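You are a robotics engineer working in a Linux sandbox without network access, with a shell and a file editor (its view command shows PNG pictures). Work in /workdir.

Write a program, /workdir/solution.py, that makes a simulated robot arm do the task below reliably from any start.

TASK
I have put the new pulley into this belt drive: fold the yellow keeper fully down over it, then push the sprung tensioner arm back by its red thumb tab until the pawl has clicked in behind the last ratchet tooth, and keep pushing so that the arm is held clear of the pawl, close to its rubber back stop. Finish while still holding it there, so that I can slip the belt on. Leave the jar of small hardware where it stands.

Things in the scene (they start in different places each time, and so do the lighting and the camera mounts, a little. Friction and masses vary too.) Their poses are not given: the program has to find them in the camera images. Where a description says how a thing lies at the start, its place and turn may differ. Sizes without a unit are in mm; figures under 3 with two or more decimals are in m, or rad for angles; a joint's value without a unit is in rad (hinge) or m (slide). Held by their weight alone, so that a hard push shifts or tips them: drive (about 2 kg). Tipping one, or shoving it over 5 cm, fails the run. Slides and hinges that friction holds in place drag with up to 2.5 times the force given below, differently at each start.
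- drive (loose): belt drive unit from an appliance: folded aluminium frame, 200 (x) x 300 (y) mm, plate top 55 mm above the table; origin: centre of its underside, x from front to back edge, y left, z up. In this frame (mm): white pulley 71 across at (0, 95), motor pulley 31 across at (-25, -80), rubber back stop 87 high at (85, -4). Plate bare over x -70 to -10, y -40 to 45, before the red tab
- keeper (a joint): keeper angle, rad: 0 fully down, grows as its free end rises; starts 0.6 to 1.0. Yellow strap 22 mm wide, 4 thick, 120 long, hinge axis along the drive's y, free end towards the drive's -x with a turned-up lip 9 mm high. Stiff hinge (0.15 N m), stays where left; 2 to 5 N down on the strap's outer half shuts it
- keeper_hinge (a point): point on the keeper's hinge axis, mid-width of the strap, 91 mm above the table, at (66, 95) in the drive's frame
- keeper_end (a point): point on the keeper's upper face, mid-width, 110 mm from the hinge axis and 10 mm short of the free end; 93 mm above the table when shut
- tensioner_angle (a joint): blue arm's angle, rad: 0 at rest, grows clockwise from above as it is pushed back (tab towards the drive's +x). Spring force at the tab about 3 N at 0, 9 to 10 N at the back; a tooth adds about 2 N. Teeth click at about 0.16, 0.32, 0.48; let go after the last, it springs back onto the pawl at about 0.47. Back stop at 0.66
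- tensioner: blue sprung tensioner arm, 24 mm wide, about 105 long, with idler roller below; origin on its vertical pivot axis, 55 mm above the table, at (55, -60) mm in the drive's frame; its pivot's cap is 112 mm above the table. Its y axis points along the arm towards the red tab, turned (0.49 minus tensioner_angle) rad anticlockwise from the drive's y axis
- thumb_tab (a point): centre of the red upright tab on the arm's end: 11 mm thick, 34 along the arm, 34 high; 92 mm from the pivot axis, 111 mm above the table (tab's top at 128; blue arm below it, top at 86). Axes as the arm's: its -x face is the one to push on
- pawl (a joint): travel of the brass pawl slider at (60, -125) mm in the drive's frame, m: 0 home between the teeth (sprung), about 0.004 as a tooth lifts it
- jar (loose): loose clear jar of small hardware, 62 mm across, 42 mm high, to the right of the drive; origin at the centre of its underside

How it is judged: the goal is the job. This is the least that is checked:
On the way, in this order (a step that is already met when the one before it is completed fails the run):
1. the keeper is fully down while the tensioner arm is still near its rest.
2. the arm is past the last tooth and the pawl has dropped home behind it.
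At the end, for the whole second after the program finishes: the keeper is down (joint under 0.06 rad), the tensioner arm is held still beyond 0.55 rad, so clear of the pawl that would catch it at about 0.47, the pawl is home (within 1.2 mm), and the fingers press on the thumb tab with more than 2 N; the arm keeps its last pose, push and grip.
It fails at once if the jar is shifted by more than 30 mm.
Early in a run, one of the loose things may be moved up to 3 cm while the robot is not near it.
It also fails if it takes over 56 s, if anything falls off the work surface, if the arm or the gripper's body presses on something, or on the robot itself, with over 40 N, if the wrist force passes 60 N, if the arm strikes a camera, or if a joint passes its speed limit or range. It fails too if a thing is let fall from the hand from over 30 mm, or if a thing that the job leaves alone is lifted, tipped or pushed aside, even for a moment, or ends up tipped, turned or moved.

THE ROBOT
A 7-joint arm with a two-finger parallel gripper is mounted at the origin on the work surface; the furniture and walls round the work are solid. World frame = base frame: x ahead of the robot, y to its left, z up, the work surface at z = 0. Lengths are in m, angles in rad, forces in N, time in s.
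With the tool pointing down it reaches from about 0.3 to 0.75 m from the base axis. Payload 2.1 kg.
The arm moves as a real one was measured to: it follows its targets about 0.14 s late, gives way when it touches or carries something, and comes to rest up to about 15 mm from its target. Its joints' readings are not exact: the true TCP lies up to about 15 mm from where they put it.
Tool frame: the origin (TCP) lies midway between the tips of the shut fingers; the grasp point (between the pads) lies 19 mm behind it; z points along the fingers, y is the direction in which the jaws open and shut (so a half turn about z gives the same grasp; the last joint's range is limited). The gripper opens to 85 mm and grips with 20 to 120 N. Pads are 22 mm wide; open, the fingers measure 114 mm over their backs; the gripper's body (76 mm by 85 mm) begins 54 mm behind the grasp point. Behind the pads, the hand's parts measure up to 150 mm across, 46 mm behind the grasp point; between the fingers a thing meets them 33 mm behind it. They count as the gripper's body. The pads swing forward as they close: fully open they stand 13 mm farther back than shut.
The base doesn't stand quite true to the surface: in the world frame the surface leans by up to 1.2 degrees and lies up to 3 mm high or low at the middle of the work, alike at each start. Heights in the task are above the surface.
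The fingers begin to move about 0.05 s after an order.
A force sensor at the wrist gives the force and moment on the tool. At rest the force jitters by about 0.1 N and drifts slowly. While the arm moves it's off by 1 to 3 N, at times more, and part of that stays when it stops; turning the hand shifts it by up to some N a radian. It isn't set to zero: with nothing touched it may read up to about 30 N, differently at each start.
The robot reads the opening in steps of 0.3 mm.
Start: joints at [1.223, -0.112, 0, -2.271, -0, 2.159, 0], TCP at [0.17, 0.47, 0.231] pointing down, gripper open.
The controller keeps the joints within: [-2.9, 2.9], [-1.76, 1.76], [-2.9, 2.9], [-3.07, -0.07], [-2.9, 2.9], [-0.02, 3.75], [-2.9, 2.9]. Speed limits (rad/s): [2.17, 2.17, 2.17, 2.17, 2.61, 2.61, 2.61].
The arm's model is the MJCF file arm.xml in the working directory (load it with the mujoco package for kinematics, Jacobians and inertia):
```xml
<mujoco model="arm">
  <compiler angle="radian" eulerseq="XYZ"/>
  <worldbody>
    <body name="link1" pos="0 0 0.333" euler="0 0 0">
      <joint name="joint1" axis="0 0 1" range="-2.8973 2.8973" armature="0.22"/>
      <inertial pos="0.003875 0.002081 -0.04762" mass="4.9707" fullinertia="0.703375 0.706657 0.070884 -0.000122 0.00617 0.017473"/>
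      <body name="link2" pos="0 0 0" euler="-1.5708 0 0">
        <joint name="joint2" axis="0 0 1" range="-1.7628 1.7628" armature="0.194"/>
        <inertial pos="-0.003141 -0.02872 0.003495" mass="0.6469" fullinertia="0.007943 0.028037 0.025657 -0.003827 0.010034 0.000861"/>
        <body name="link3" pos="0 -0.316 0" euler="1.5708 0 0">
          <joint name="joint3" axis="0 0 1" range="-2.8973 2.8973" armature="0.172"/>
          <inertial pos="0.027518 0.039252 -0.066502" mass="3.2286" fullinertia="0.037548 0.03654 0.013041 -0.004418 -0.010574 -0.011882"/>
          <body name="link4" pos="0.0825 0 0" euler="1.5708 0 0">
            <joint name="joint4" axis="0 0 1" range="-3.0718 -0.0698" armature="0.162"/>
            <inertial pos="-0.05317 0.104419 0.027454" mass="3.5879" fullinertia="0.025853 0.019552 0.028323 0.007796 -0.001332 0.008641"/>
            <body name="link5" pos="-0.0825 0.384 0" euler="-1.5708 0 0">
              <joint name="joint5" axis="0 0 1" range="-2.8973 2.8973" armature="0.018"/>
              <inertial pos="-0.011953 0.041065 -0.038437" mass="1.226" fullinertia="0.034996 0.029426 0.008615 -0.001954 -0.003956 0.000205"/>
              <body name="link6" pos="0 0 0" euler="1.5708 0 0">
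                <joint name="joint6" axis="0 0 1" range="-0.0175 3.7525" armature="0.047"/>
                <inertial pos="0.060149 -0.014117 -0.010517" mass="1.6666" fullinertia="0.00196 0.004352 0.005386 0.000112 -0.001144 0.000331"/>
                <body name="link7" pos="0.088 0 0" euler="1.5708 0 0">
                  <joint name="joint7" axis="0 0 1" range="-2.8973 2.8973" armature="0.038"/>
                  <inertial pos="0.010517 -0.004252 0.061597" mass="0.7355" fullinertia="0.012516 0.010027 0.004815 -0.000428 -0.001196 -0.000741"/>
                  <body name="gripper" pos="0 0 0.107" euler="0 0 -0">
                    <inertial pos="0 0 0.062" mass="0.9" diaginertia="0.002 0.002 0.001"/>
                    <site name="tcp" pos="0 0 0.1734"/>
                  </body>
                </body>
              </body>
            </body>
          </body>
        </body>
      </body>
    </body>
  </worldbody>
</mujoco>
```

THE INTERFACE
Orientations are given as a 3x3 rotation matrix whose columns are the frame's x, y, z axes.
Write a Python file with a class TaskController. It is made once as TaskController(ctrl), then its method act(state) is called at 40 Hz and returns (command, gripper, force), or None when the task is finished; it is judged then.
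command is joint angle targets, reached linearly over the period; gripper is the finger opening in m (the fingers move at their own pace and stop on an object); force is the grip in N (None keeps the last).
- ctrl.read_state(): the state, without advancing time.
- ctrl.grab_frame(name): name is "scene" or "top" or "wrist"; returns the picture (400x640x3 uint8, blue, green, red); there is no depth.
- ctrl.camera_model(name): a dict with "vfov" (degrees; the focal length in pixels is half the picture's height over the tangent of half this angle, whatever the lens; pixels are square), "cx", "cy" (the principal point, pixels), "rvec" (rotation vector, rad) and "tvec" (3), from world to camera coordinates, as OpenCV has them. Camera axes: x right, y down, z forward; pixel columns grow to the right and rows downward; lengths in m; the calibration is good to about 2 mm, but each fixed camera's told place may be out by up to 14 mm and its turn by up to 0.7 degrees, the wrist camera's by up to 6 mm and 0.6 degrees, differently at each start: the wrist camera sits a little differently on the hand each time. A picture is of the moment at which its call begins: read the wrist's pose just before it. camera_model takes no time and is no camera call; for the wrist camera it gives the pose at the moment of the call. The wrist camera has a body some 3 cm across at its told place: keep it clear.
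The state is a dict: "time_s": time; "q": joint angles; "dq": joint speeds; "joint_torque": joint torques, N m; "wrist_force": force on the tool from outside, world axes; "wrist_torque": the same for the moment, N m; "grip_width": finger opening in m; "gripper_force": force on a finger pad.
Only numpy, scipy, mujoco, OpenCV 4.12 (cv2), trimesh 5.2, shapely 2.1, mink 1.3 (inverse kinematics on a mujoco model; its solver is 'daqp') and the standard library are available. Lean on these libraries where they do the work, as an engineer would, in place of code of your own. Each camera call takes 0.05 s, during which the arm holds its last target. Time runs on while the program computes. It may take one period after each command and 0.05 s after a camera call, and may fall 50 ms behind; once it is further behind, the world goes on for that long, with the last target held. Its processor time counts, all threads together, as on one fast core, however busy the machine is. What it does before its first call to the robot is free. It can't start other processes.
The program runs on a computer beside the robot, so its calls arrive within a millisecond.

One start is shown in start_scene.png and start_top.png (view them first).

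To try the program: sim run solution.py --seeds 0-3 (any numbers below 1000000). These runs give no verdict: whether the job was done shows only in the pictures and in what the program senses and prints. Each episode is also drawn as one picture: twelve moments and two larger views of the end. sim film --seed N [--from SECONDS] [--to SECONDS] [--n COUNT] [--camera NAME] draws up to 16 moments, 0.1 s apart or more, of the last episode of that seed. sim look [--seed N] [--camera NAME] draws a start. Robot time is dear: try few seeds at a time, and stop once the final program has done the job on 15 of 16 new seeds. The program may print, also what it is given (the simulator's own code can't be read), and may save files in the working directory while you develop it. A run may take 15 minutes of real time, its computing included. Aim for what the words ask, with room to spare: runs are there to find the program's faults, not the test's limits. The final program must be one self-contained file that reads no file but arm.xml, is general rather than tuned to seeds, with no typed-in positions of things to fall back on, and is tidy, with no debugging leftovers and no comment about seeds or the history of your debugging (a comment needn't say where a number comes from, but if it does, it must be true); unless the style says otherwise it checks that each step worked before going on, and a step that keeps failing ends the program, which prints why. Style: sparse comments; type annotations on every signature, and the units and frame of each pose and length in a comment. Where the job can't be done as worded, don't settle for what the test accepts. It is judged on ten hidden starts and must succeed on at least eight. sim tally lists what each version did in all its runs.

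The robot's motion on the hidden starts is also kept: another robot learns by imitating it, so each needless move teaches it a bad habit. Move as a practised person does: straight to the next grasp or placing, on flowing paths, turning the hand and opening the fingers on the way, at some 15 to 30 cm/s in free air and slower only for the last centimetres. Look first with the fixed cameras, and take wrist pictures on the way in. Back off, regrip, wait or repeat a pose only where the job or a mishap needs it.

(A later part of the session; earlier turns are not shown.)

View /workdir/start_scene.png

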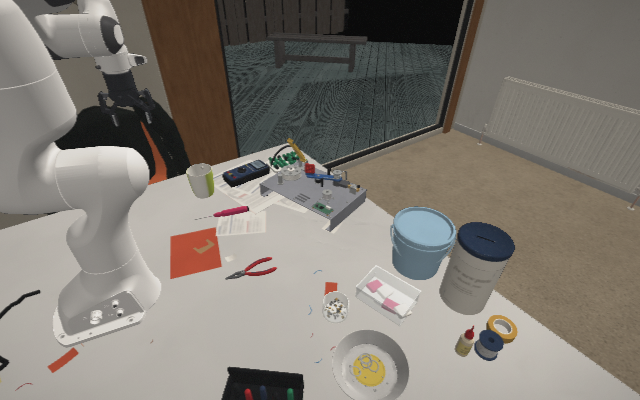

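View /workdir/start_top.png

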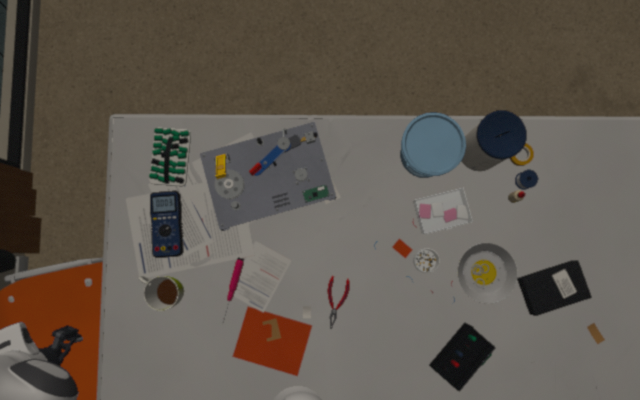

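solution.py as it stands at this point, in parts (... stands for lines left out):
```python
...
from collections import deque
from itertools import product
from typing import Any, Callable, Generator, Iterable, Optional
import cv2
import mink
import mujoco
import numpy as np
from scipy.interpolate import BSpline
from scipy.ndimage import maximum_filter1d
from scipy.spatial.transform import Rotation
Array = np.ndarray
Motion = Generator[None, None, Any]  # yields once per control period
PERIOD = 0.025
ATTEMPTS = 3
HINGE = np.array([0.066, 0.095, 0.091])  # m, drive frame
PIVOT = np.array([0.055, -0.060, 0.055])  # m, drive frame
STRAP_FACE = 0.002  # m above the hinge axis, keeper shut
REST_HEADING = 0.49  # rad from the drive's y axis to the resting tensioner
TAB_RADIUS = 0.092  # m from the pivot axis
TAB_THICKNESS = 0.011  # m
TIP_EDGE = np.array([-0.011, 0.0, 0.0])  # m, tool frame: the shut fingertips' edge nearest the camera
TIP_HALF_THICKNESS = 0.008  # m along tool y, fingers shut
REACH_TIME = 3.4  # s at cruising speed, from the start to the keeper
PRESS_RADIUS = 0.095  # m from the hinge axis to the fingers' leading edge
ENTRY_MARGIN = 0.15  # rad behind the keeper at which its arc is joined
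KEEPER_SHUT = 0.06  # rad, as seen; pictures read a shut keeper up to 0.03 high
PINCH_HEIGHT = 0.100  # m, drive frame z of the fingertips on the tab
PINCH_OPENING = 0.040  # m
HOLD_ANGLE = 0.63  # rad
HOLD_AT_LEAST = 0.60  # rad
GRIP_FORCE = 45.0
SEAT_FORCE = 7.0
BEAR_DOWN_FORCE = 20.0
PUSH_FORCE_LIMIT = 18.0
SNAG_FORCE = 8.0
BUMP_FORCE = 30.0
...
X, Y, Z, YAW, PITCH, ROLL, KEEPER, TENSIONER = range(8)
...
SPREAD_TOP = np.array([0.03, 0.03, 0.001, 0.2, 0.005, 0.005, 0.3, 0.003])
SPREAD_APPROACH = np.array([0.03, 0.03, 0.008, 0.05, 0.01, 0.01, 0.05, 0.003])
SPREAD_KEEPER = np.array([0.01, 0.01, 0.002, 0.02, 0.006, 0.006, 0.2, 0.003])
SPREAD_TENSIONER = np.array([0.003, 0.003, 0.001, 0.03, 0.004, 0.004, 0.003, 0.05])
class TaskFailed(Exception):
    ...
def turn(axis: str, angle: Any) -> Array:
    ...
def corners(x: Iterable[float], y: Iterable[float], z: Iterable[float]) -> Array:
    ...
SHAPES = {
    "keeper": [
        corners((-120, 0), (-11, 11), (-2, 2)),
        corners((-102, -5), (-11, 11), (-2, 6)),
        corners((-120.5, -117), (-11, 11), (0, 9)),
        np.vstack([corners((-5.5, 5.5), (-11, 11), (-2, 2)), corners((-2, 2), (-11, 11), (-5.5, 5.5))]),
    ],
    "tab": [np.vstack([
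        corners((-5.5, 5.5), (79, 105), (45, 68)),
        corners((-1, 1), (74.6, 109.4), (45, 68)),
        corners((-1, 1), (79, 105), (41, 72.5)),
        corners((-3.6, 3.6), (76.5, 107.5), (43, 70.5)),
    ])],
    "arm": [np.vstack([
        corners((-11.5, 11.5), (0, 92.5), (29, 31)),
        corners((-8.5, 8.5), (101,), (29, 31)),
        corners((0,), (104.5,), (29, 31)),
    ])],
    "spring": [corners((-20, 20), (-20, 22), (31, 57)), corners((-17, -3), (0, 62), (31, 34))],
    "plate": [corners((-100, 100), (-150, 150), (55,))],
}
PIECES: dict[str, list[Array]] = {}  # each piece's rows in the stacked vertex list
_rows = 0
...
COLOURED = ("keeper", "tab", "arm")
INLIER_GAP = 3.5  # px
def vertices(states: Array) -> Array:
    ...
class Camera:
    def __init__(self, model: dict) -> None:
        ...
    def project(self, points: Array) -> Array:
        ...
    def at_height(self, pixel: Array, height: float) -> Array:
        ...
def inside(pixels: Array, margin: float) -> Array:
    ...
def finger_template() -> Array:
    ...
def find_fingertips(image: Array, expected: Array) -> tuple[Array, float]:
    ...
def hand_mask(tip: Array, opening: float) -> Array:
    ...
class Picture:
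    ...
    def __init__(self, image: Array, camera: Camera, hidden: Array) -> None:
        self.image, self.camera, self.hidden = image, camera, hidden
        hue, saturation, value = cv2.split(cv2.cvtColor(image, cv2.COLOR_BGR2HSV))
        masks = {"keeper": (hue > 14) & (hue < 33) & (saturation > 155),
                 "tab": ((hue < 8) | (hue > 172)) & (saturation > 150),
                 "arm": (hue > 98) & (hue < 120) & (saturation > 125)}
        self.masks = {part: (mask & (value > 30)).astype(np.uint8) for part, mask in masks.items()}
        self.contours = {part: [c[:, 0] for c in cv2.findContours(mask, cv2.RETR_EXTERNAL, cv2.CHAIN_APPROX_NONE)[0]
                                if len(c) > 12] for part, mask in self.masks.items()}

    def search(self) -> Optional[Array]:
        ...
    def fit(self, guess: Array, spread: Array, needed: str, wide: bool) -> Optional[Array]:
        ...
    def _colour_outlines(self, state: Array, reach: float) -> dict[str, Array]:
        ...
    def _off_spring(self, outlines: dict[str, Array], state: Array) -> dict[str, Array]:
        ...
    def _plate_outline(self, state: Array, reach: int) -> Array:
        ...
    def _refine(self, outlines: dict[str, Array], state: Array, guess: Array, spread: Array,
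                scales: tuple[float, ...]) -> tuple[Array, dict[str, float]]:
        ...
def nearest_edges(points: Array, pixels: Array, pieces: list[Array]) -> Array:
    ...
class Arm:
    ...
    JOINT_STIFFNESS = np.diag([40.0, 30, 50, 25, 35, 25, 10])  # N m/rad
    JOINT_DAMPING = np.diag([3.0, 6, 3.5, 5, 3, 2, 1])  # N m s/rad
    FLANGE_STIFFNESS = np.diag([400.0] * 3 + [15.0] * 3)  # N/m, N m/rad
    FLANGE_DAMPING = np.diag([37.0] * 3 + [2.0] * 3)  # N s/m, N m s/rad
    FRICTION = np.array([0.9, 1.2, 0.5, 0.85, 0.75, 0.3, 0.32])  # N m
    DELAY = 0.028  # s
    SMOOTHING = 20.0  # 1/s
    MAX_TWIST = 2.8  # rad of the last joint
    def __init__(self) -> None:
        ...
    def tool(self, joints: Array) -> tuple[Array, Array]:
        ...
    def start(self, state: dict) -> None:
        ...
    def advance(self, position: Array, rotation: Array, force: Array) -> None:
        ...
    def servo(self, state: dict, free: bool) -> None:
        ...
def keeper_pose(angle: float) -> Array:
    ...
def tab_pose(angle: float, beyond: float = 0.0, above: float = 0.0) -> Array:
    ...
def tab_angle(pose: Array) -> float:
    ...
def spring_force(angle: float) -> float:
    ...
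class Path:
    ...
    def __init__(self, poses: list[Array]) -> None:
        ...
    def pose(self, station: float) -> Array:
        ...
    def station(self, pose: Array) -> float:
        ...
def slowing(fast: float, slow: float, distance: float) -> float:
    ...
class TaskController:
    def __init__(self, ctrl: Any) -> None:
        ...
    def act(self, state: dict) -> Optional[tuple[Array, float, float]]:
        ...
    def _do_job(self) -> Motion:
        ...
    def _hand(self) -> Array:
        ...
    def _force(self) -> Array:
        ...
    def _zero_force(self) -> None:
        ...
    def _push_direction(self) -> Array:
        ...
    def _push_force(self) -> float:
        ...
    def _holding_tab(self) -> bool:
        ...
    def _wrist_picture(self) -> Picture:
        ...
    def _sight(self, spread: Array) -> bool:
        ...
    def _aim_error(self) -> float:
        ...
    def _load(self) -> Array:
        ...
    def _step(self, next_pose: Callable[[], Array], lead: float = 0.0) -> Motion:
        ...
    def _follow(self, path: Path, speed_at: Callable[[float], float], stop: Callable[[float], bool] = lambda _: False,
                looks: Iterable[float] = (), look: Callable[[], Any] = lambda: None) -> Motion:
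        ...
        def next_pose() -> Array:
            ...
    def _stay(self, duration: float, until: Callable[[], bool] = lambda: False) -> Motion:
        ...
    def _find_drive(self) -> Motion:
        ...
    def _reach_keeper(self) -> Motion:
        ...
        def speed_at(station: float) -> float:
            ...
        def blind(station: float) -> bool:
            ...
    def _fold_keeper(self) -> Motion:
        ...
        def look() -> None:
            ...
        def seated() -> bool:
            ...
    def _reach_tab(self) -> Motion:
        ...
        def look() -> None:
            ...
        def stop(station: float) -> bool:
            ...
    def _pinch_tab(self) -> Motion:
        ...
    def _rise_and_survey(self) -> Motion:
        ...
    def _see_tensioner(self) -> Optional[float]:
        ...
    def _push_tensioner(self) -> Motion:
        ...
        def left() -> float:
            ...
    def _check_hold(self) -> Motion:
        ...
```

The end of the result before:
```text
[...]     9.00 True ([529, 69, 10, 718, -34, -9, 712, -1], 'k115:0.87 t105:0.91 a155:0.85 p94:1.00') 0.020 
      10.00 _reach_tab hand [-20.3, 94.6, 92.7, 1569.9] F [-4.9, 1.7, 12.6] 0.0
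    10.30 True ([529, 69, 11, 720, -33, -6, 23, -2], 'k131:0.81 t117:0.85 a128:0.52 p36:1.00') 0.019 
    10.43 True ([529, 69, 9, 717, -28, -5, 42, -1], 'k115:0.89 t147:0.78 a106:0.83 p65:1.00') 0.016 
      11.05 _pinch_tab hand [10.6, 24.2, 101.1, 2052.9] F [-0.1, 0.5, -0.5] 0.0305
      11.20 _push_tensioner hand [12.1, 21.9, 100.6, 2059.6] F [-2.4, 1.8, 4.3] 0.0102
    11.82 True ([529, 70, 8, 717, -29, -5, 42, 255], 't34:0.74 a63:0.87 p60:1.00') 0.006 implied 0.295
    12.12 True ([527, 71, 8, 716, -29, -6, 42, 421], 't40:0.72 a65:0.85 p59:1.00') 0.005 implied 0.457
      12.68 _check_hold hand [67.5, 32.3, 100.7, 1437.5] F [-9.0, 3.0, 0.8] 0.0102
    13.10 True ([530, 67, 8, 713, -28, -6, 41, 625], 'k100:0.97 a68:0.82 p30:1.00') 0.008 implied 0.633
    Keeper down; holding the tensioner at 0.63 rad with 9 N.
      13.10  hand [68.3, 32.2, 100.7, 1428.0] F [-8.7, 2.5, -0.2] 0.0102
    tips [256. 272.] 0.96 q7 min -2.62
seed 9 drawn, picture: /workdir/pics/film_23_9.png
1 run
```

```bash
cd /workdir; python - <<'E'
import pickle,cv2,numpy as np,solution as S,glob
P=pickle.load(open('d/r_-4_-2_-5.pkl','rb'))[1]
ims=[]
for i in (3,10,11,12):
    p=P[i]; im=p['img'].copy()
    for o in p['dbg'][0].values():
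        for q in o: cv2.circle(im,tuple(np.round(q).astype(int)),1,(255,0,255),-1)
    ims.append(cv2.resize(im,None,fx=1.5,fy=1.5))
cv2.imwrite('m.png',np.vstack([np.hstack(ims[:2]),np.hstack(ims[2:])]))
for f in glob.glob('d/r_*.pkl'):
    P=pickle.load(open(f,'rb'))[1]
    if 'hid' not in P[0]: continue
    out=[]
    for part in S.COLOURED+('plate',):
      V=[]
      for p in P[1:]:
        c=S.Camera.__new__(S.Camera); vars(c).update(p['cam']); px=c.project(S.vertices(p['dbg'][1][0][None])[0])
        def M(k):
            m=np.zeros((400,640),np.uint8)
            for r in S.PIECES[k]: cv2.fillConvexPoly(m,cv2.convexHull(np.int32(px[r])),1)
            return m
        m=cv2.erode(M(part),np.ones((7,7),np.uint8))&(1-p['hid'])
        if part=='arm': m&=1-(M('tab')|M('spring'))
        hsv=cv2.cvtColor(p['img'],cv2.COLOR_BGR2HSV)[m>0].astype(int); hsv[:,0]=(hsv[:,0]+20)%180-20; V.append(hsv)
      V=np.vstack(V); out.append(np.percentile(V,[4,50,96] if part!='plate' else [50,70],axis=0).T.astype(int).tolist())
    print(f[4:-4],*out)
E
```

View /workdir/m.png

```text
-0_-2_-10 [[20, 21, 23], [193, 232, 238], [57, 112, 146]] [[0, 1, 2], [200, 227, 237], [57, 108, 143]] [[45, 108, 113], [15, 188, 195], [63, 101, 116]] [[93, 96], [27, 31], [100, 107]]
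3_0_0 [[20, 21, 21], [190, 237, 240], [69, 138, 172]] [[0, 1, 2], [206, 228, 238], [69, 131, 164]] [[8, 107, 113], [19, 181, 190], [73, 120, 132]] [[24, 30], [13, 14], [103, 112]]
-0_0_6 [[20, 21, 24], [194, 237, 240], [80, 144, 175]] [[0, 2, 3], [208, 231, 241], [77, 148, 179]] [[95, 107, 110], [30, 197, 205], [74, 117, 138]] [[103, 105], [39, 44], [109, 121]]
-4_9_1 [[21, 22, 23], [182, 236, 240], [69, 134, 167]] [[0, 1, 2], [211, 232, 241], [76, 151, 189]] [[107, 108, 131], [22, 184, 190], [73, 113, 125]] [[109, 110], [32, 33], [113, 121]]
-4_-2_-5 [[20, 23, 24], [152, 222, 239], [89, 144, 163]] [[-4, -1, 1], [147, 197, 208], [77, 147, 178]] [[108, 109, 115], [33, 167, 178], [83, 116, 139]] [[110, 111], [38, 39], [109, 119]]
1_-7_-3 [[19, 22, 24], [185, 238, 241], [99, 148, 179]] [[0, 1, 2], [190, 215, 240], [80, 135, 172]] [[38, 106, 111], [17, 168, 180], [75, 108, 132]] [[80, 84], [19, 21], [95, 107]]
4_7_-12 [[21, 21, 22], [185, 232, 239], [69, 112, 161]] [[0, 1, 2], [205, 229, 235], [66, 114, 135]] [[20, 107, 111], [8, 180, 188], [66, 101, 111]] [[60, 70], [8, 9], [94, 100]]
2_-8_-2 [[22, 24, 24], [180, 239, 242], [87, 157, 199]] [[0, 2, 3], [206, 232, 243], [92, 178, 216]] [[108, 108, 117], [39, 197, 202], [95, 152, 170]] [[111, 112], [49, 50], [124, 131]]
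2_-7_1 [[22, 23, 24], [180, 237, 238], [68, 140, 150]] [[0, 2, 3], [207, 228, 240], [74, 157, 179]] [[104, 108, 110], [18, 189, 195], [73, 116, 132]] [[104, 105], [28, 30], [104, 110]]
2_12_7 [[20, 21, 23], [205, 236, 240], [94, 133, 172]] [[0, 1, 2], [214, 228, 236], [77, 121, 149]] [[30, 105, 110], [14, 185, 194], [72, 108, 121]] [[55, 60], [18, 19], [92, 100]]
-8_-1_-2 [[20, 23, 24], [172, 236, 239], [71, 136, 157]] [[-2, 1, 2], [173, 224, 241], [77, 158, 188]] [[107, 107, 118], [31, 185, 194], [82, 130, 141]] [[106, 107], [38, 39], [119, 128]]
```

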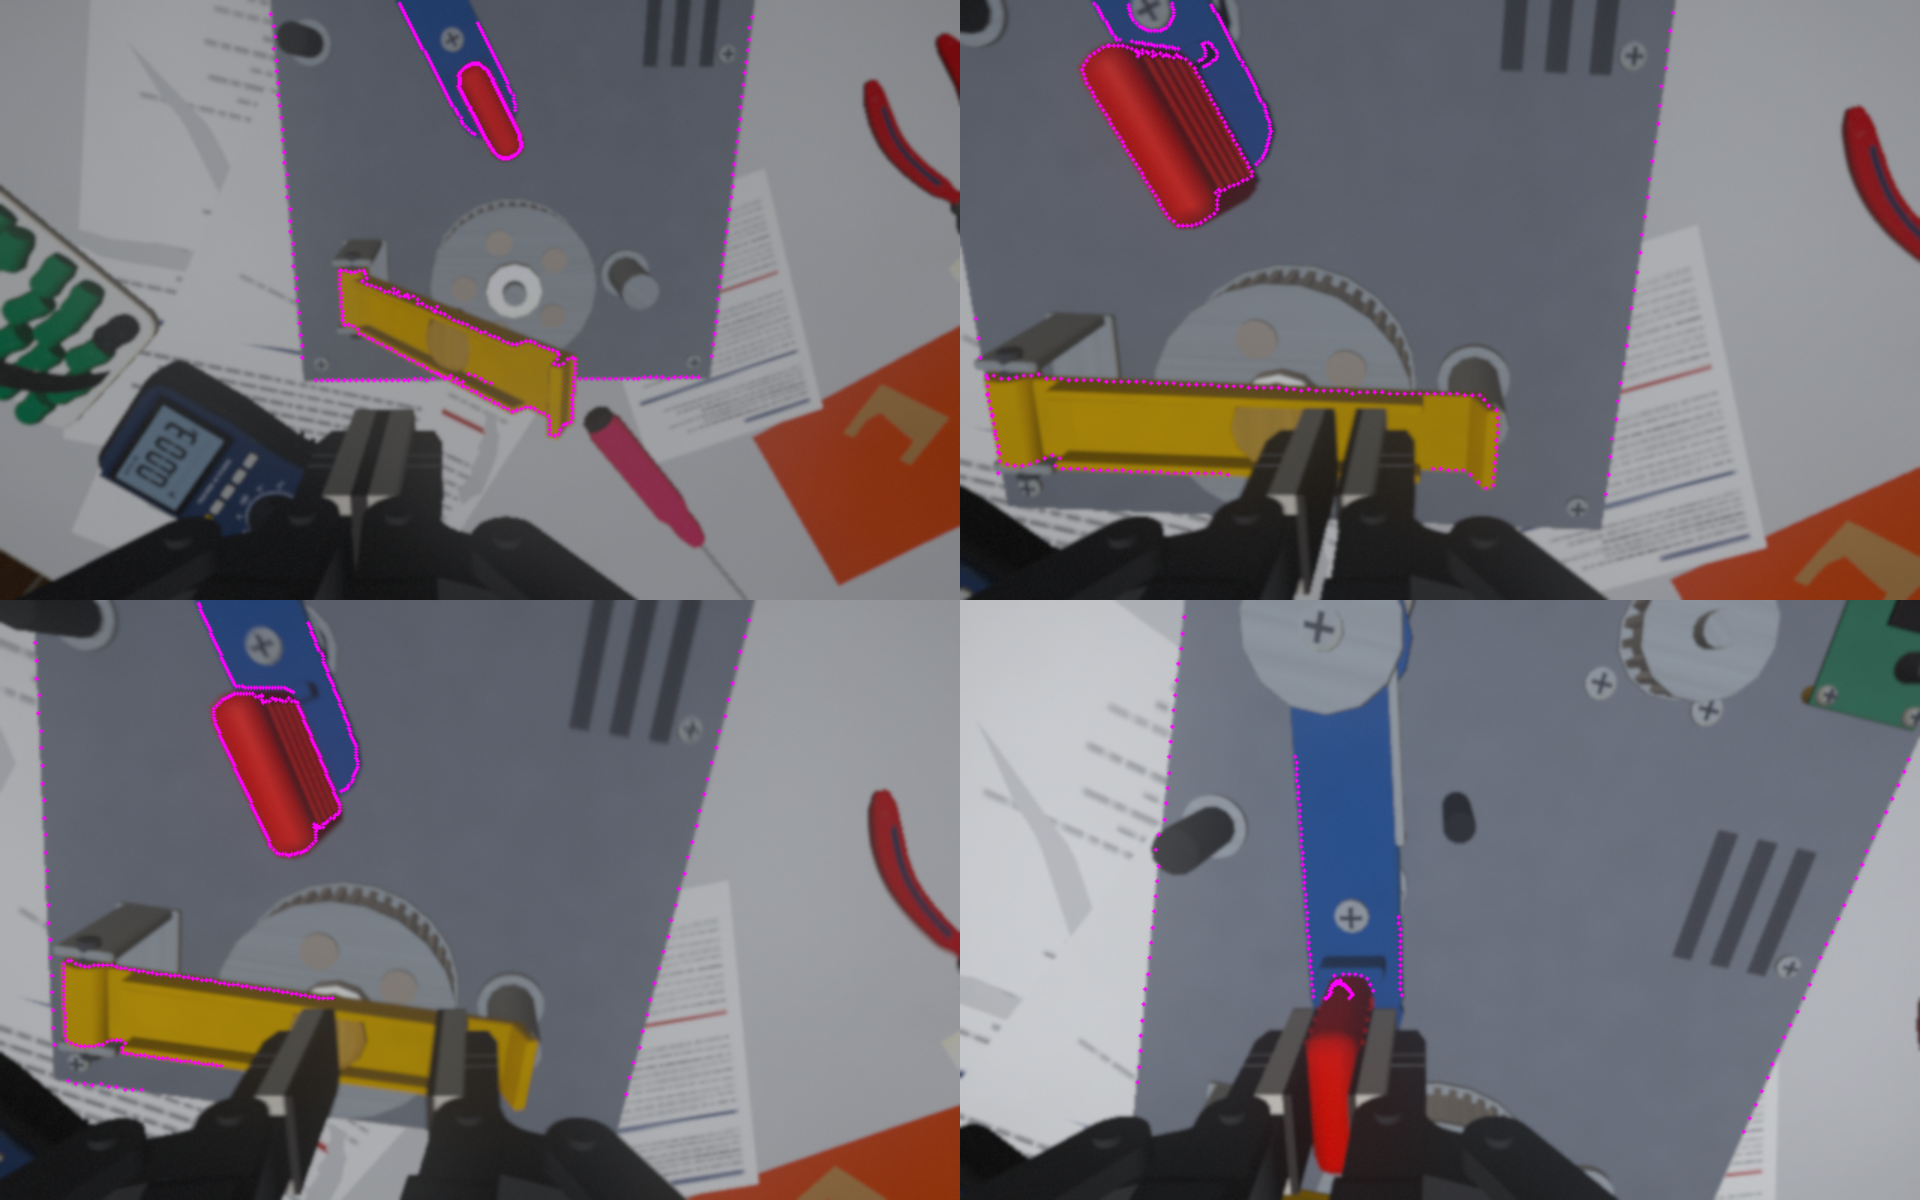

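```bash
cd /workdir; cat > refit.py <<'E'
import pickle,cv2,numpy as np,glob,sys,types
src=open('solution.py').read()
D=[pickle.load(open(f,'rb'))[1] for f in sorted(glob.glob('d/r_*.pkl'))]; D=[P for P in D if 'hid' in P[0]]
print([np.percentile(cv2.cvtColor(P[0]['img'][10:80,100:600],cv2.COLOR_BGR2HSV).reshape(-1,3),[50,98],axis=0).T[:2].astype(int).tolist() for P in D])
for th in ((155,150,125),(135,115,105),(120,100,95)):
  S=types.ModuleType('S'); exec(src.replace('saturation > 155',f'saturation >  {th[0]}').replace('saturation > 150',f'saturation >  {th[1]}').replace('saturation > 125',f'saturation >  {th[2]}'),S.__dict__)
  for haze in (0,.12,.22):
    bad=0;n=0;K=[];T=[];E=[];tb=0
    for P in D:
      for i,p in enumerate(P):
        c=S.Camera.__new__(S.Camera); vars(c).update(p['cam']); pic=S.Picture((p['img']*(1-haze)+130*haze).astype(np.uint8),c,p['hid'])
        g=p['guess'] if i else pic.search()
        r=None if g is None else pic.fit(g,p['spread'],p['needed'],p['wide']); n+=1
        if r is None: bad+=1; tb+=i==0; continue
        ref=p['dbg'][1][0]; E.append(np.linalg.norm(r[:3]-ref[:3]))
        if p['needed']=='arm': T.append(r[7]-ref[7])
        elif p['guess'][6]<.06: K.append(r[6])
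    print(th,haze,'bad',bad,'top',tb,'/',n,'pos',np.round(np.percentile(E,[50,100])*1e3,1),'keeper',np.round(np.percentile(K,[0,50,100]),3),'tens',np.round(np.percentile(T,[0,50,100]),3))
E
python refit.py
```

```text
[[[18, 19], [95, 99]], [[23, 24], [94, 99]], [[18, 20], [60, 65]], [[20, 21], [66, 72]], [[19, 21], [61, 66]], [[19, 19], [103, 108]], [[18, 20], [65, 70]], [[19, 22], [58, 63]], [[17, 18], [97, 102]], [[17, 18], [86, 92]], [[18, 19], [90, 95]]]
(155, 150, 125) 0 bad 0 top 0 / 129 pos [0. 0.] keeper [0.002 0.019 0.753] tens [0. 0. 0.]
(155, 150, 125) 0.12 bad 5 top 1 / 129 pos [0.3 2.4] keeper [0.002 0.026 0.751] tens [-0.007  0.     0.004]
(155, 150, 125) 0.22 bad 36 top 2 / 129 pos [0.9 4.9] keeper [0.005 0.026 0.276] tens [-0.008 -0.001  0.005]
(135, 115, 105) 0 bad 0 top 0 / 129 pos [0.2 2.6] keeper [-0.     0.011  0.753] tens [-0.001 -0.     0.011]
(135, 115, 105) 0.12 bad 0 top 0 / 129 pos [0.1 1.7] keeper [0.001 0.021 0.754] tens [-0.     0.     0.002]
(135, 115, 105) 0.22 bad 5 top 1 / 129 pos [0.2 2.6] keeper [0.005 0.03  0.755] tens [-0.002  0.     0.003]
(120, 100, 95) 0 bad 0 top 0 / 129 pos [0.3 2.6] keeper [-0.002  0.007  0.752] tens [-0.001 -0.     0.012]
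(120, 100, 95) 0.12 bad 0 top 0 / 129 pos [0.2 2.7] keeper [-0.     0.014  0.752] tens [-0.001 -0.     0.012]
(120, 100, 95) 0.22 bad 2 top 1 / 129 pos [0.1 1.3] keeper [0.002 0.025 0.755] tens [-0.001  0.     0.002]
```

```bash
cd /workdir; sed -i 's/saturation > 155/saturation > 135/; s/saturation > 150/saturation > 105/; s/saturation > 125/saturation > 100/' solution.py; awk 'length>120{print FILENAME": "FNR}' solution.py; cat solution.py
```

```text
solution.py: 351
"""Fold the belt drive's keeper down, then push the tensioner back and hold it there.

The shut fingers fold the keeper. The tab is then pinched across its faces, so that the hand can
bear down while it pushes: a level push can slide the drive before the last tooth clicks.

Lengths are in m, angles in rad, forces in N and times in s unless marked otherwise.
World frame: the robot's base, as the joint readings give it.
Drive frame: centre of the drive's underside, x to its back edge, y left, z up.
A hand pose is (x, y, z, yaw of tool x) of the TCP with the fingers pointing down.
"""
from collections import deque
from itertools import product
from typing import Any, Callable, Generator, Iterable, Optional

import cv2
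import mink
import mujoco
import numpy as np
from scipy.interpolate import BSpline
from scipy.ndimage import maximum_filter1d
from scipy.spatial.transform import Rotation

Array = np.ndarray
Motion = Generator[None, None, Any]  # yields once per control period

PERIOD = 0.025
ATTEMPTS = 3

HINGE = np.array([0.066, 0.095, 0.091])  # m, drive frame
PIVOT = np.array([0.055, -0.060, 0.055])  # m, drive frame
STRAP_FACE = 0.002  # m above the hinge axis, keeper shut
REST_HEADING = 0.49  # rad from the drive's y axis to the resting tensioner
TAB_RADIUS = 0.092  # m from the pivot axis
TAB_THICKNESS = 0.011  # m
TIP_EDGE = np.array([-0.011, 0.0, 0.0])  # m, tool frame: the shut fingertips' edge nearest the camera
TIP_HALF_THICKNESS = 0.008  # m along tool y, fingers shut

REACH_TIME = 3.4  # s at cruising speed, from the start to the keeper
PRESS_RADIUS = 0.095  # m from the hinge axis to the fingers' leading edge
ENTRY_MARGIN = 0.15  # rad behind the keeper at which its arc is joined
KEEPER_SHUT = 0.06  # rad, as seen; pictures read a shut keeper up to 0.03 high
PINCH_HEIGHT = 0.100  # m, drive frame z of the fingertips on the tab
PINCH_OPENING = 0.040  # m
HOLD_ANGLE = 0.63  # rad
HOLD_AT_LEAST = 0.60  # rad

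GRIP_FORCE = 45.0
SEAT_FORCE = 7.0
BEAR_DOWN_FORCE = 20.0
PUSH_FORCE_LIMIT = 18.0
SNAG_FORCE = 8.0
BUMP_FORCE = 30.0

# A drive state: origin (m, world), yaw, pitch, roll, keeper angle, tensioner angle (rad).
X, Y, Z, YAW, PITCH, ROLL, KEEPER, TENSIONER = range(8)
# How far a drive state may be out before each kind of picture.
SPREAD_TOP = np.array([0.03, 0.03, 0.001, 0.2, 0.005, 0.005, 0.3, 0.003])
SPREAD_APPROACH = np.array([0.03, 0.03, 0.008, 0.05, 0.01, 0.01, 0.05, 0.003])
SPREAD_KEEPER = np.array([0.01, 0.01, 0.002, 0.02, 0.006, 0.006, 0.2, 0.003])
SPREAD_TENSIONER = np.array([0.003, 0.003, 0.001, 0.03, 0.004, 0.004, 0.003, 0.05])


class TaskFailed(Exception):
    pass


def turn(axis: str, angle: Any) -> Array:
    return Rotation.from_euler(axis, angle).as_matrix()


def corners(x: Iterable[float], y: Iterable[float], z: Iterable[float]) -> Array:
    """All combinations of the given coordinates (mm), in m."""
    return np.array(list(product(x, y, z))) * 1e-3


# Convex pieces of each part (mm): the keeper about its hinge, the plate in the drive frame, the
# rest about the pivot. "spring" is a generous bound on what covers the arm's blue.
SHAPES = {
    "keeper": [
        corners((-120, 0), (-11, 11), (-2, 2)),
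        corners((-102, -5), (-11, 11), (-2, 6)),
        corners((-120.5, -117), (-11, 11), (0, 9)),
        np.vstack([corners((-5.5, 5.5), (-11, 11), (-2, 2)), corners((-2, 2), (-11, 11), (-5.5, 5.5))]),
    ],
    "tab": [np.vstack([
        corners((-5.5, 5.5), (79, 105), (45, 68)),
        corners((-1, 1), (74.6, 109.4), (45, 68)),
        corners((-1, 1), (79, 105), (41, 72.5)),
        corners((-3.6, 3.6), (76.5, 107.5), (43, 70.5)),
    ])],
    "arm": [np.vstack([
        corners((-11.5, 11.5), (0, 92.5), (29, 31)),
        corners((-8.5, 8.5), (101,), (29, 31)),
        corners((0,), (104.5,), (29, 31)),
    ])],
    "spring": [corners((-20, 20), (-20, 22), (31, 57)), corners((-17, -3), (0, 62), (31, 34))],
    "plate": [corners((-100, 100), (-150, 150), (55,))],
}
PIECES: dict[str, list[Array]] = {}  # each piece's rows in the stacked vertex list
_rows = 0
for _part, _pieces in SHAPES.items():
    for _piece in _pieces:
        PIECES.setdefault(_part, []).append(_rows + np.arange(len(_piece)))
        _rows += len(_piece)
COLOURED = ("keeper", "tab", "arm")
INLIER_GAP = 3.5  # px


def vertices(states: Array) -> Array:
    """World positions (m) of the model's vertices, for each row of drive states."""
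    tensioner = (turn("z", REST_HEADING - states[:, [TENSIONER]]), PIVOT)
    mounts = {"keeper": (turn("y", states[:, [KEEPER]]), HINGE), "tab": tensioner, "arm": tensioner,
              "spring": tensioner, "plate": (np.tile(np.eye(3), (len(states), 1, 1)), np.zeros(3))}
    local = [np.vstack(SHAPES[part]) @ mounts[part][0].swapaxes(1, 2) + mounts[part][1] for part in SHAPES]
    return np.hstack(local) @ turn("ZYX", states[:, YAW:KEEPER]).swapaxes(1, 2) + states[:, None, :3]


class Camera:
    def __init__(self, model: dict) -> None:
        self.rotation = cv2.Rodrigues(np.asarray(model["rvec"], float))[0]  # world to camera
        self.position = -self.rotation.T @ np.asarray(model["tvec"])  # m, world
        self.focal = 200 / np.tan(np.radians(model["vfov"]) / 2)  # px
        self.centre = np.array([model["cx"], model["cy"]])  # px

    def project(self, points: Array) -> Array:
        """World points (m) to pixels."""
        local = (points - self.position) @ self.rotation.T
        return self.focal * local[..., :2] / local[..., 2:] + self.centre

    def at_height(self, pixel: Array, height: float) -> Array:
        """World point (m) seen at a pixel, given its world z (m)."""
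        ray = np.append((pixel - self.centre) / self.focal, 1) @ self.rotation
        return self.position + ray * (height - self.position[2]) / ray[2]


def inside(pixels: Array, margin: float) -> Array:
    return ((pixels > margin) & (pixels < np.array([639, 399]) - margin)).all(axis=-1)


def finger_template() -> Array:
    """The shut fingers as the wrist camera shows them, with the middle of TIP_EDGE at pixel (64, 12)."""
    template = np.full((68, 108), 100, np.uint8)
    backs = [(-34, 14.7), (31, 14.7), (37, 22), (37, 57.5), (-59, 57.5), (-42, 22)]
    pads = [(-18.5, 0), (19.5, 0), (10, 57.5), (-41, 57.5)]
    seam = [(-4, 0), (5, 0), (-12, 57.5), (-22, 57.5)]
    for outline, shade in ((backs, 18), (pads, 55), (seam, 18)):
        cv2.fillPoly(template, [np.int32((np.array(outline) + [64, 12]) * 16)], shade, cv2.LINE_AA, 4)
    return cv2.GaussianBlur(template, (0, 0), 1.0)


def find_fingertips(image: Array, expected: Array) -> tuple[Array, float]:
    """Pixel of TIP_EDGE near the expected one, and the score of the match."""
    reach, template = 32, finger_template()
    left, top = np.round(expected).astype(int) - [64, 12] - reach
    window = image[top:top + template.shape[0] + 2 * reach, left:left + template.shape[1] + 2 * reach]
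    scores = cv2.matchTemplate(np.minimum(window.max(axis=2), 100), template, cv2.TM_CCOEFF_NORMED)
    _, score, _, place = cv2.minMaxLoc(scores)
    return np.array(place) + [left + 64.0, top + 12.0], score


def hand_mask(tip: Array, opening: float) -> Array:
    """Wrist-picture pixels that the hand may cover, from the fingertips' pixel and the opening (m)."""
    spread = 1600 * opening  # px
    outline = tip + [(-28 - spread, -6), (28 + spread, -6), (44 + spread, 14), (46 + 1.3 * spread, 48),
                     (260, 80), (330, 200), (-330, 200), (-300, 80), (-66 - 1.3 * spread, 48), (-46 - spread, 14)]
    return cv2.fillPoly(np.zeros((400, 640), np.uint8), [np.int32(outline)], 1)


class Picture:
    """One camera picture, and the fit of the drive's model to the outlines in it."""

    def __init__(self, image: Array, camera: Camera, hidden: Array) -> None:
        self.image, self.camera, self.hidden = image, camera, hidden
        hue, saturation, value = cv2.split(cv2.cvtColor(image, cv2.COLOR_BGR2HSV))
        masks = {"keeper": (hue > 14) & (hue < 33) & (saturation > 135),
                 "tab": ((hue < 8) | (hue > 172)) & (saturation > 105),
                 "arm": (hue > 98) & (hue < 120) & (saturation > 100)}
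        self.masks = {part: (mask & (value > 30)).astype(np.uint8) for part, mask in masks.items()}
        self.contours = {part: [c[:, 0] for c in cv2.findContours(mask, cv2.RETR_EXTERNAL, cv2.CHAIN_APPROX_NONE)[0]
                                if len(c) > 12] for part, mask in self.masks.items()}

    def search(self) -> Optional[Array]:
        """Rough drive state from the yellow, red and blue blobs laid out most like the drive's."""
        state = np.zeros(8)
        state[KEEPER] = 0.8
        points = vertices(state[None])[0]
        model = np.array([points[PIECES[part][0]].mean(axis=0) for part in COLOURED])  # m, drive frame
        model[2, :2] = (model[1, :2] + PIVOT[:2]) / 2
        blobs = []
        for part, height in zip(COLOURED, model[:, 2]):
            scale = (self.camera.position[2] - height) / self.camera.focal  # m per px
            blobs.append([self.camera.at_height(c.mean(axis=0), height)[:2] @ [1, 1j] for c in self.contours[part]
                          if 1e-4 < cv2.contourArea(c) * scale ** 2 < 4e-3])
        seen = np.array(list(product(*blobs)))  # complex numbers x + iy
        if not len(seen):
            return None
        layout = model[:, :2] @ [1, 1j]
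        spin = np.exp(1j * np.angle(seen @ (layout - layout.mean()).conj()))
        origin = seen.mean(axis=1) - spin * layout.mean()
        misfit = np.linalg.norm(origin[:, None] + spin[:, None] * layout - seen, axis=1)
        best = misfit.argmin()
        state[[X, Y, YAW]] = origin[best].real, origin[best].imag, np.angle(spin[best])
        return state if misfit[best] < 0.025 else None

    def fit(self, guess: Array, spread: Array, needed: str, wide: bool) -> Optional[Array]:
        """Drive state that explains the picture, or None if the `needed` part or the plate does not match.

        A `wide` fit copes with a guess that is some centimetres out.
        """
        outlines = self._colour_outlines(guess, 0.06 if wide else 0.015)
        if needed not in outlines:
            return None
        state = guess
        if wide:
            sliding = spread * [1, 1, 0.1, 1, 0.1, 0.1, 0.3, 1]
            state, _ = self._refine(outlines, state, guess, sliding, (60, 40, 30, 20, 12))
        outlines = self._off_spring(outlines, state)
        state, _ = self._refine(outlines, state, guess, spread, (8, 5, 3, 2, 1.5))
        for reach, scales in ((14, (6, 3, 2, 1)), (4, (1, 1, 1))):
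            outlines["plate"] = self._plate_outline(state, reach)
            state, shares = self._refine(outlines, state, guess, spread, scales)
        matched = shares.get(needed, 0) > 0.5 and shares.get("plate", 0) > 0.5 and len(outlines["plate"]) > 10
        return state if matched else None

    def _colour_outlines(self, state: Array, reach: float) -> dict[str, Array]:
        """Contour pixels of the coloured blobs within `reach` m of each part's predicted place."""
        points = vertices(state[None])[0]
        pixels = self.camera.project(points)
        outlines = {}
        for part in COLOURED:
            rows = np.concatenate(PIECES[part])
            hull = cv2.convexHull(pixels[rows].astype(np.float32))
            scale = np.linalg.norm(points[rows].mean(axis=0) - self.camera.position) / self.camera.focal  # m per px
            blobs = [c for c in self.contours[part] if 0.08 < cv2.contourArea(c) / cv2.contourArea(hull) < 2
                     and -cv2.pointPolygonTest(hull, tuple(c.mean(axis=0)), True) * scale < reach]
            contour = np.vstack([np.zeros((0, 2), int), *blobs])
            covered = self.hidden
            if part == "arm":
                covered = covered | cv2.dilate(self.masks["tab"] | self.masks["keeper"], np.ones((7, 7), np.uint8))
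            contour = contour[inside(contour, 1) & (covered[contour[:, 1], contour[:, 0]] == 0)]
            if len(contour) > 10:
                outlines[part] = contour[::1 + len(contour) // 160].astype(float)
        return outlines

    def _off_spring(self, outlines: dict[str, Array], state: Array) -> dict[str, Array]:
        """The outlines without the arm's contour pixels that border on the spring."""
        if "arm" not in outlines:
            return outlines
        pixels = self.camera.project(vertices(state[None])[0])
        covered = np.zeros_like(self.hidden)
        for rows in PIECES["spring"]:
            cv2.fillConvexPoly(covered, cv2.convexHull(np.int32(pixels[rows])), 1)
        columns, lines = outlines["arm"].astype(int).T
        return {**outlines, "arm": outlines["arm"][covered[lines, columns] == 0]}

    def _plate_outline(self, state: Array, reach: int) -> Array:
        """Innermost clear colour steps within `reach` px of the plate's predicted edges."""
        quad = self.camera.project(vertices(state[None])[0])[PIECES["plate"][0][[0, 1, 3, 2]]]
        offsets = np.arange(-reach, reach + 0.1, 0.5)
        found = [np.zeros((0, 2))]
        for start, end in zip(quad, np.roll(quad, -1, axis=0)):
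            points = np.linspace(start, end, 70)[2:-2]
            points = points[inside(points, reach + 2)]
            points = points[self.hidden[points[:, 1].astype(int), points[:, 0].astype(int)] == 0]
            if not len(points):
                continue
            normal = (end - start)[::-1] * [1, -1] / np.linalg.norm(end - start)
            normal *= np.sign(normal @ (start - quad.mean(axis=0)))
            grid = (points[:, None] + offsets[:, None] * normal).astype(np.float32)
            profile = cv2.remap(self.image, grid, None, cv2.INTER_LINEAR).astype(float)
            step = np.linalg.norm(profile[:, 4:] - profile[:, :-4], axis=2)
            clear = (step > np.maximum(14, 0.3 * step.max(axis=1, keepdims=True))) & (step == maximum_filter1d(step, 7))
            edge = offsets[2:-2][clear.argmax(axis=1)] - 0.5  # like contours, half a pixel inside
            found.append((points + edge[:, None] * normal)[clear.any(axis=1)])
        return np.vstack(found)

    def _refine(self, outlines: dict[str, Array], state: Array, guess: Array, spread: Array,
                scales: tuple[float, ...]) -> tuple[Array, dict[str, float]]:
        """Robust Gauss-Newton steps, one per outlier scale (px). Also returns each part's share of inliers."""
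        nudge = 1e-5
        points = np.vstack(list(outlines.values()))
        for scale in scales:
            pixels = self.camera.project(vertices(state + nudge * np.eye(9, 8, -1)))
            ends = np.vstack([nearest_edges(seen, pixels[0], PIECES[part]) for part, seen in outlines.items()])
            along, offset = pixels[:, ends[:, 1]] - pixels[:, ends[:, 0]], points - pixels[:, ends[:, 0]]
            gaps = (offset[..., 0] * along[..., 1] - offset[..., 1] * along[..., 0]) / np.linalg.norm(along, axis=2)
            residual, jacobian = gaps[0] + 0.5, (gaps[1:] - gaps[0]) / nudge
< truncated lines 289-444 >
... hand's place implies
        self.fingertips: Optional[Array] = None  # px in the wrist picture
        self.fingertip_score = 0.7
        self.force_zero = np.array(self.state["wrist_force"])
        self.forces: deque[Array] = deque([self.force_zero], maxlen=8)
        self.job = self._do_job()

    def act(self, state: dict) -> Optional[tuple[Array, float, float]]:
        self.state = state
        self.forces.append(np.array(state["wrist_force"]))
        try:
            next(self.job)
        except StopIteration:
            return None
        except TaskFailed as reason:
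            print(f"Giving up: {reason}.")
            return None
        return self.arm.command, self.opening, GRIP_FORCE

    def _do_job(self) -> Motion:
        yield from self._find_drive()
        for _ in range(ATTEMPTS):
            if (yield from self._reach_keeper()) and (yield from self._fold_keeper()) \
                    and (yield from self._reach_tab()) and (yield from self._pinch_tab()):
                break
            yield from self._rise_and_survey()
        else:
            raise TaskFailed("could not fold the keeper and take hold of the tab")
        self.bear_down = BEAR_DOWN_FORCE
        for _ in range(ATTEMPTS):
            yield from self._push_tensioner()
            if (yield from self._check_hold()):
                return
        raise TaskFailed("the tensioner is not seen to be held near its back stop")

    # Sensing

    def _hand(self) -> Array:
        """Measured hand pose, drive frame."""
        position, rotation = self.arm.tool(self.state["q"])
        axes = turn("ZYX", self.frame[YAW:KEEPER])
        heading = rotation[:, 0] @ axes
        return np.append((position - self.frame[:3]) @ axes, np.arctan2(heading[1], heading[0]))

    def _force(self) -> Array:
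        """Contact force on the hand, drive frame."""
        return (self.forces[-1] - self.force_zero) @ turn("z", self.frame[YAW])

    def _zero_force(self) -> None:
        self.force_zero = np.mean(self.forces, axis=0)

    def _push_direction(self) -> Array:
        """Tool y in the drive frame: the way the pinched tab travels."""
        return np.array([np.sin(self.target[3]), -np.cos(self.target[3]), 0.0])

    def _push_force(self) -> float:
        return float(-self._force() @ self._push_direction())

    def _holding_tab(self) -> bool:
        return self.state["gripper_force"] > 0.4 * GRIP_FORCE and abs(self.state["grip_width"] - TAB_THICKNESS) < 0.004

    def _wrist_picture(self) -> Picture:
        """A wrist picture, with the camera's place corrected by where it shows the fingertips."""
        camera = Camera(self.ctrl.camera_model("wrist"))
        position, rotation = self.arm.tool(self.state["q"])
        opening = self.state["grip_width"]
        image = self.ctrl.grab_frame("wrist")
        self.state = self.ctrl.read_state()
        edge = position + rotation @ TIP_EDGE
        expected = camera.project(edge)
        if opening < 0.001:
            pixel, score = find_fingertips(image, expected)
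            if score > self.fingertip_score:
                self.fingertips, self.fingertip_score = pixel, score
        tip = expected if self.fingertips is None else self.fingertips
        depth = (edge - camera.position) @ camera.rotation[2]
        camera.position -= (tip - expected) * depth / camera.focal @ camera.rotation[:2]
        return Picture(image, camera, hand_mask(tip, opening))

    def _sight(self, spread: Array) -> bool:
        """Update the drive state from a wrist picture of the keeper, the tensioner being at rest."""
        found = self._wrist_picture().fit(self.drive, spread, "keeper", wide=True)
        if found is not None:
            self.drive = np.append(found[:TENSIONER], 0.0)
        return found is not None

    def _aim_error(self) -> float:
        """How far (m) the hand's target has yet to glide after the latest estimate."""
        places = [state[:3] + turn("ZYX", state[YAW:KEEPER]) @ self.target[:3] for state in (self.drive, self.frame)]
        return float(np.linalg.norm(places[0] - places[1]))

    # Motion

    def _load(self) -> Array:
        """Force for the hand to exert, drive frame."""
        if not self.bear_down:
            return np.zeros(3)
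        angle = tab_angle(self.target)
        down = self.bear_down * np.clip(0.3 + angle / 0.2, 0, 1)
        return spring_force(angle) * self._push_direction() - [0, 0, down]

    def _step(self, next_pose: Callable[[], Array], lead: float = 0.0) -> Motion:
        """Bring the plan up to the end of this period plus `lead` s, a hand pose (drive frame) at a time."""
        self.arm.clock = max(self.arm.clock, self.state["time_s"] - 3 * PERIOD)
        while self.arm.clock < self.state["time_s"] + lead + PERIOD / 2:
            self.frame = self.frame + 0.15 * (self.drive - self.frame)
            self.target = next_pose()
            axes = turn("ZYX", self.frame[YAW:KEEPER])
            rotation = axes @ turn("z", self.target[3]) @ np.diag([1.0, -1.0, -1.0])
            self.arm.advance(self.frame[:3] + axes @ self.target[:3], rotation, axes @ self._load())
        self.arm.servo(self.state, self.free)
        yield

    def _follow(self, path: Path, speed_at: Callable[[float], float], stop: Callable[[float], bool] = lambda _: False,
                looks: Iterable[float] = (), look: Callable[[], Any] = lambda: None) -> Motion:
        """Run along a path, calling `look` at the given stations (m). Returns whether `stop` cut it short."""
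        station, pending = 0.0, sorted(looks)

        def next_pose() -> Array:
            nonlocal station
            self.speed += np.clip(speed_at(station) - self.speed, -1.0 * PERIOD, 0.6 * PERIOD)
            station += self.speed * PERIOD
            return path.pose(station)

        while not stop(station):
            if station >= path.length:
                return False
            if np.linalg.norm(self._force()) > BUMP_FORCE + self.bear_down / 2:
                self.arm.command = np.array(self.state["q"])
                yield
                raise TaskFailed("the hand ran into something")
            # The joint targets stand still during a picture, so they run ahead just before one.
            looking = bool(pending) and station >= pending[0]
            yield from self._step(next_pose, PERIOD if looking else 0.0)
            if looking:
                pending.pop(0)
                look()
        return True

    def _stay(self, duration: float, until: Callable[[], bool] = lambda: False) -> Motion:
        self.speed = 0.0
        end = self.state["time_s"] + duration
        while self.state["time_s"] < end and not until():
            yield from self._step(lambda: self.target)

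    # Steps

    def _find_drive(self) -> Motion:
        for _ in range(ATTEMPTS):
            camera = Camera(self.ctrl.camera_model("top"))
            picture = Picture(self.ctrl.grab_frame("top"), camera, np.zeros((400, 640), np.uint8))
            self.state = self.ctrl.read_state()
            guess = picture.search()
            found = None if guess is None else picture.fit(guess, SPREAD_TOP, "keeper", wide=True)
            if found is not None:
                self.drive, self.frame = found, found.copy()
                self.target = self._hand()
                return
            for _ in range(12):
                yield
        raise TaskFailed("the top camera does not show the drive")

    def _reach_keeper(self) -> Motion:
        """Swing in to just behind the keeper's upper face. Returns whether the wrist camera placed the drive."""
        def speed_at(station: float) -> float:
            left = path.length - station
            if left < 0.04 and self._aim_error() > 0.008:
                return 0.03
            return slowing(np.clip(path.length / REACH_TIME, 0.17, 0.3), 0.09, left - 0.03)

        def blind(station: float) -> bool:
            return path.length - station < 0.015 and not any(sightings)

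        sightings: list[bool] = []
        entry = keeper_pose(self.drive[KEEPER] + ENTRY_MARGIN)
        above = entry + [0.012, 0.0, 0.06, 0]
        poses = [self.target, above, entry + [0.008, 0, 0.016, 0], entry]
        if np.linalg.norm(self.target[:2] - entry[:2]) > 0.15:
            over = entry + [0.0, 0.01, 0.12, 0]
            poses[1:1] = [np.r_[(0.55 * self.target + 0.45 * over)[:2], over[2], np.pi / 2], over]
        path = Path(poses)
        looks = [path.length - left for left in (0.125, 0.075, 0.035, 0.008) if left < path.length]
        return not (yield from self._follow(path, speed_at, blind, looks,
                                            lambda: sightings.append(self._sight(SPREAD_APPROACH))))

    def _fold_keeper(self) -> Motion:
        """Follow the keeper's arc and press. Returns whether it seated at the height where it should."""
        def look() -> None:
            guess = self.drive.copy()
            hand = self._hand()
            guess[KEEPER] = min(guess[KEEPER], np.arctan2(hand[2] - HINGE[2], HINGE[0] - hand[0] + TIP_HALF_THICKNESS))
            found = self._wrist_picture().fit(guess, SPREAD_KEEPER, "keeper", wide=True)
            shifts.append(0.0 if found is None else np.linalg.norm(found[:2] - self.drive[:2]))

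        def seated() -> bool:
            return self._force()[2] > SEAT_FORCE and self._hand()[2] < shut[2] + 0.015

        self._zero_force()
        self.free = False
        shifts = [0.0]
        shut = keeper_pose(0.0)
        arc = [keeper_pose(angle) for angle in np.linspace(self.drive[KEEPER] + ENTRY_MARGIN, 0.0, 8)[1:]]
        path = Path([self.target, *arc, shut - [0, 0, 0.01, 0], shut - [0, 0, 0.022, 0]])
        seat = path.station(shut)
        yield from self._follow(path, lambda station: slowing(0.10, 0.018, seat - 0.002 - station),
                                lambda _: seated() or max(shifts) > 0.010 or abs(self._force()[1]) > SNAG_FORCE,
                                [0.03] if seat > 0.06 else [], look)
        self.speed, self.target = 0.0, np.append(self._hand()[:3], shut[3])
        return seated() and abs(self.target[2] - shut[2]) < 0.010

    def _reach_tab(self) -> Motion:
        """Lift off and slide the opening fingers on over the tab's end.

        Returns whether they got there, with the keeper seen to be down.
        """
        def look() -> None:
            angles.append(self.drive[KEEPER] if self._sight(SPREAD_KEEPER) else np.inf)

        def stop(station: float) -> bool:
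            if station > 0.012:
                self.opening = PINCH_OPENING if path.length - station > 0.004 else 0.0
            snagged = station > 0.025 and np.linalg.norm(self._force()) > SNAG_FORCE
            lowest = min(angles, default=0.0)
            return snagged or (lowest > KEEPER_SHUT and (np.isfinite(lowest) or len(angles) == 2))

        angles: list[float] = []  # of the keeper in each picture, infinite if unseen
        self.drive[KEEPER] = 0.0
        poses = np.array([self.target, self.target + [0, 0, 0.018, 0], tab_pose(0.0, 0.075, 0.026),
                          tab_pose(0.0, 0.045, 0.014), tab_pose(0.0, 0.02, 0.003), tab_pose(0.0)])
        poses[:, 3] = np.interp([0, 0.05, 0.3, 0.65, 0.92, 1], [0, 1], poses[[0, -1], 3])
        path = Path(list(poses))
        return not (yield from self._follow(path, lambda station: slowing(0.15, 0.03, path.length - 0.003 - station),
                                            stop, [0.022, 0.04], look))

    def _pinch_tab(self) -> Motion:
        """Close on the tab. Returns whether it is held."""
        self.opening = 0.0
        yield from self._stay(0.12)
        self._zero_force()
        yield from self._stay(0.8, self._holding_tab)
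        return self._holding_tab()

    def _rise_and_survey(self) -> Motion:
        """After a mishap: let go, rise above the keeper and find the drive afresh."""
        self.speed = 0.0
        if self.opening or self.state["grip_width"] > 0.002:
            self.opening = PINCH_OPENING
            yield from self._stay(0.3)
        view = np.array([0.03, HINGE[1] - 0.01, 0.27, np.pi / 2])  # drive frame
        clear = np.r_[self.target[:2], 0.23, self.target[3]]
        path = Path([self.target, clear, clear, view])
        yield from self._follow(path, lambda station: slowing(0.2, 0.03, path.length - station))
        self.opening, self.free = 0.0, True
        yield from self._stay(0.2)
        picture = self._wrist_picture()
        for angle in (0.0, 0.3, 0.6, 0.9):
            guess = self.drive.copy()
            guess[KEEPER] = angle
            found = picture.fit(guess, np.maximum(SPREAD_APPROACH, SPREAD_KEEPER), "keeper", wide=True)
            if found is not None:
                self.drive = found
                return
            yield
        raise TaskFailed("the wrist camera has lost the drive")

    def _see_tensioner(self) -> Optional[float]:
        """Tensioner angle in a wrist picture. Also corrects the aim, and bears down harder if the drive has slid."""
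        guess = self.drive.copy()
        implied = tab_angle(self._hand())
        guess[TENSIONER] = implied + self.slack
        found = self._wrist_picture().fit(guess, SPREAD_TENSIONER, "arm", wide=False)
        if found is None:
            return None
        if np.linalg.norm(found[:2] - self.drive[:2]) > 0.005:
            self.drive = found
            self.bear_down = min(self.bear_down + 8.0, 1.5 * BEAR_DOWN_FORCE)
        else:
            self.slack = found[TENSIONER] - implied
        return float(found[TENSIONER])

    def _push_tensioner(self) -> Motion:
        """Push the tab round its arc while bearing down, aiming by the tensioner angle seen on the way."""
        def left() -> float:
            """Distance (m) that the tab has yet to go."""
            return (HOLD_ANGLE - self.slack - tab_angle(self._hand())) * TAB_RADIUS

        start = tab_angle(self.target)
        path = Path([tab_pose(angle) for angle in np.linspace(start, HOLD_ANGLE + 0.2, 14)])
        looks = [(angle - start) * TAB_RADIUS for angle in (0.3, 0.46) if angle > start]
        yield from self._follow(path, lambda _: min(0.05, 0.004 + 2.5 * left()),
                                lambda _: left() < 0.0015 or self._push_force() > PUSH_FORCE_LIMIT,
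                                looks, self._see_tensioner)

    def _check_hold(self) -> Motion:
        """Let the hand settle on fixed joint targets. Returns whether it holds the tensioner near its stop."""
        yield from self._stay(0.3)
        for _ in range(4):
            yield
        if not self._holding_tab():
            raise TaskFailed("the tab has slipped from the fingers")
        angle, force = self._see_tensioner(), self._push_force()
        if angle is None or angle < HOLD_AT_LEAST or force < 3.0:
            return False
        print(f"Keeper down; holding the tensioner at {angle:.2f} rad with {force:.0f} N.")
        return True
```

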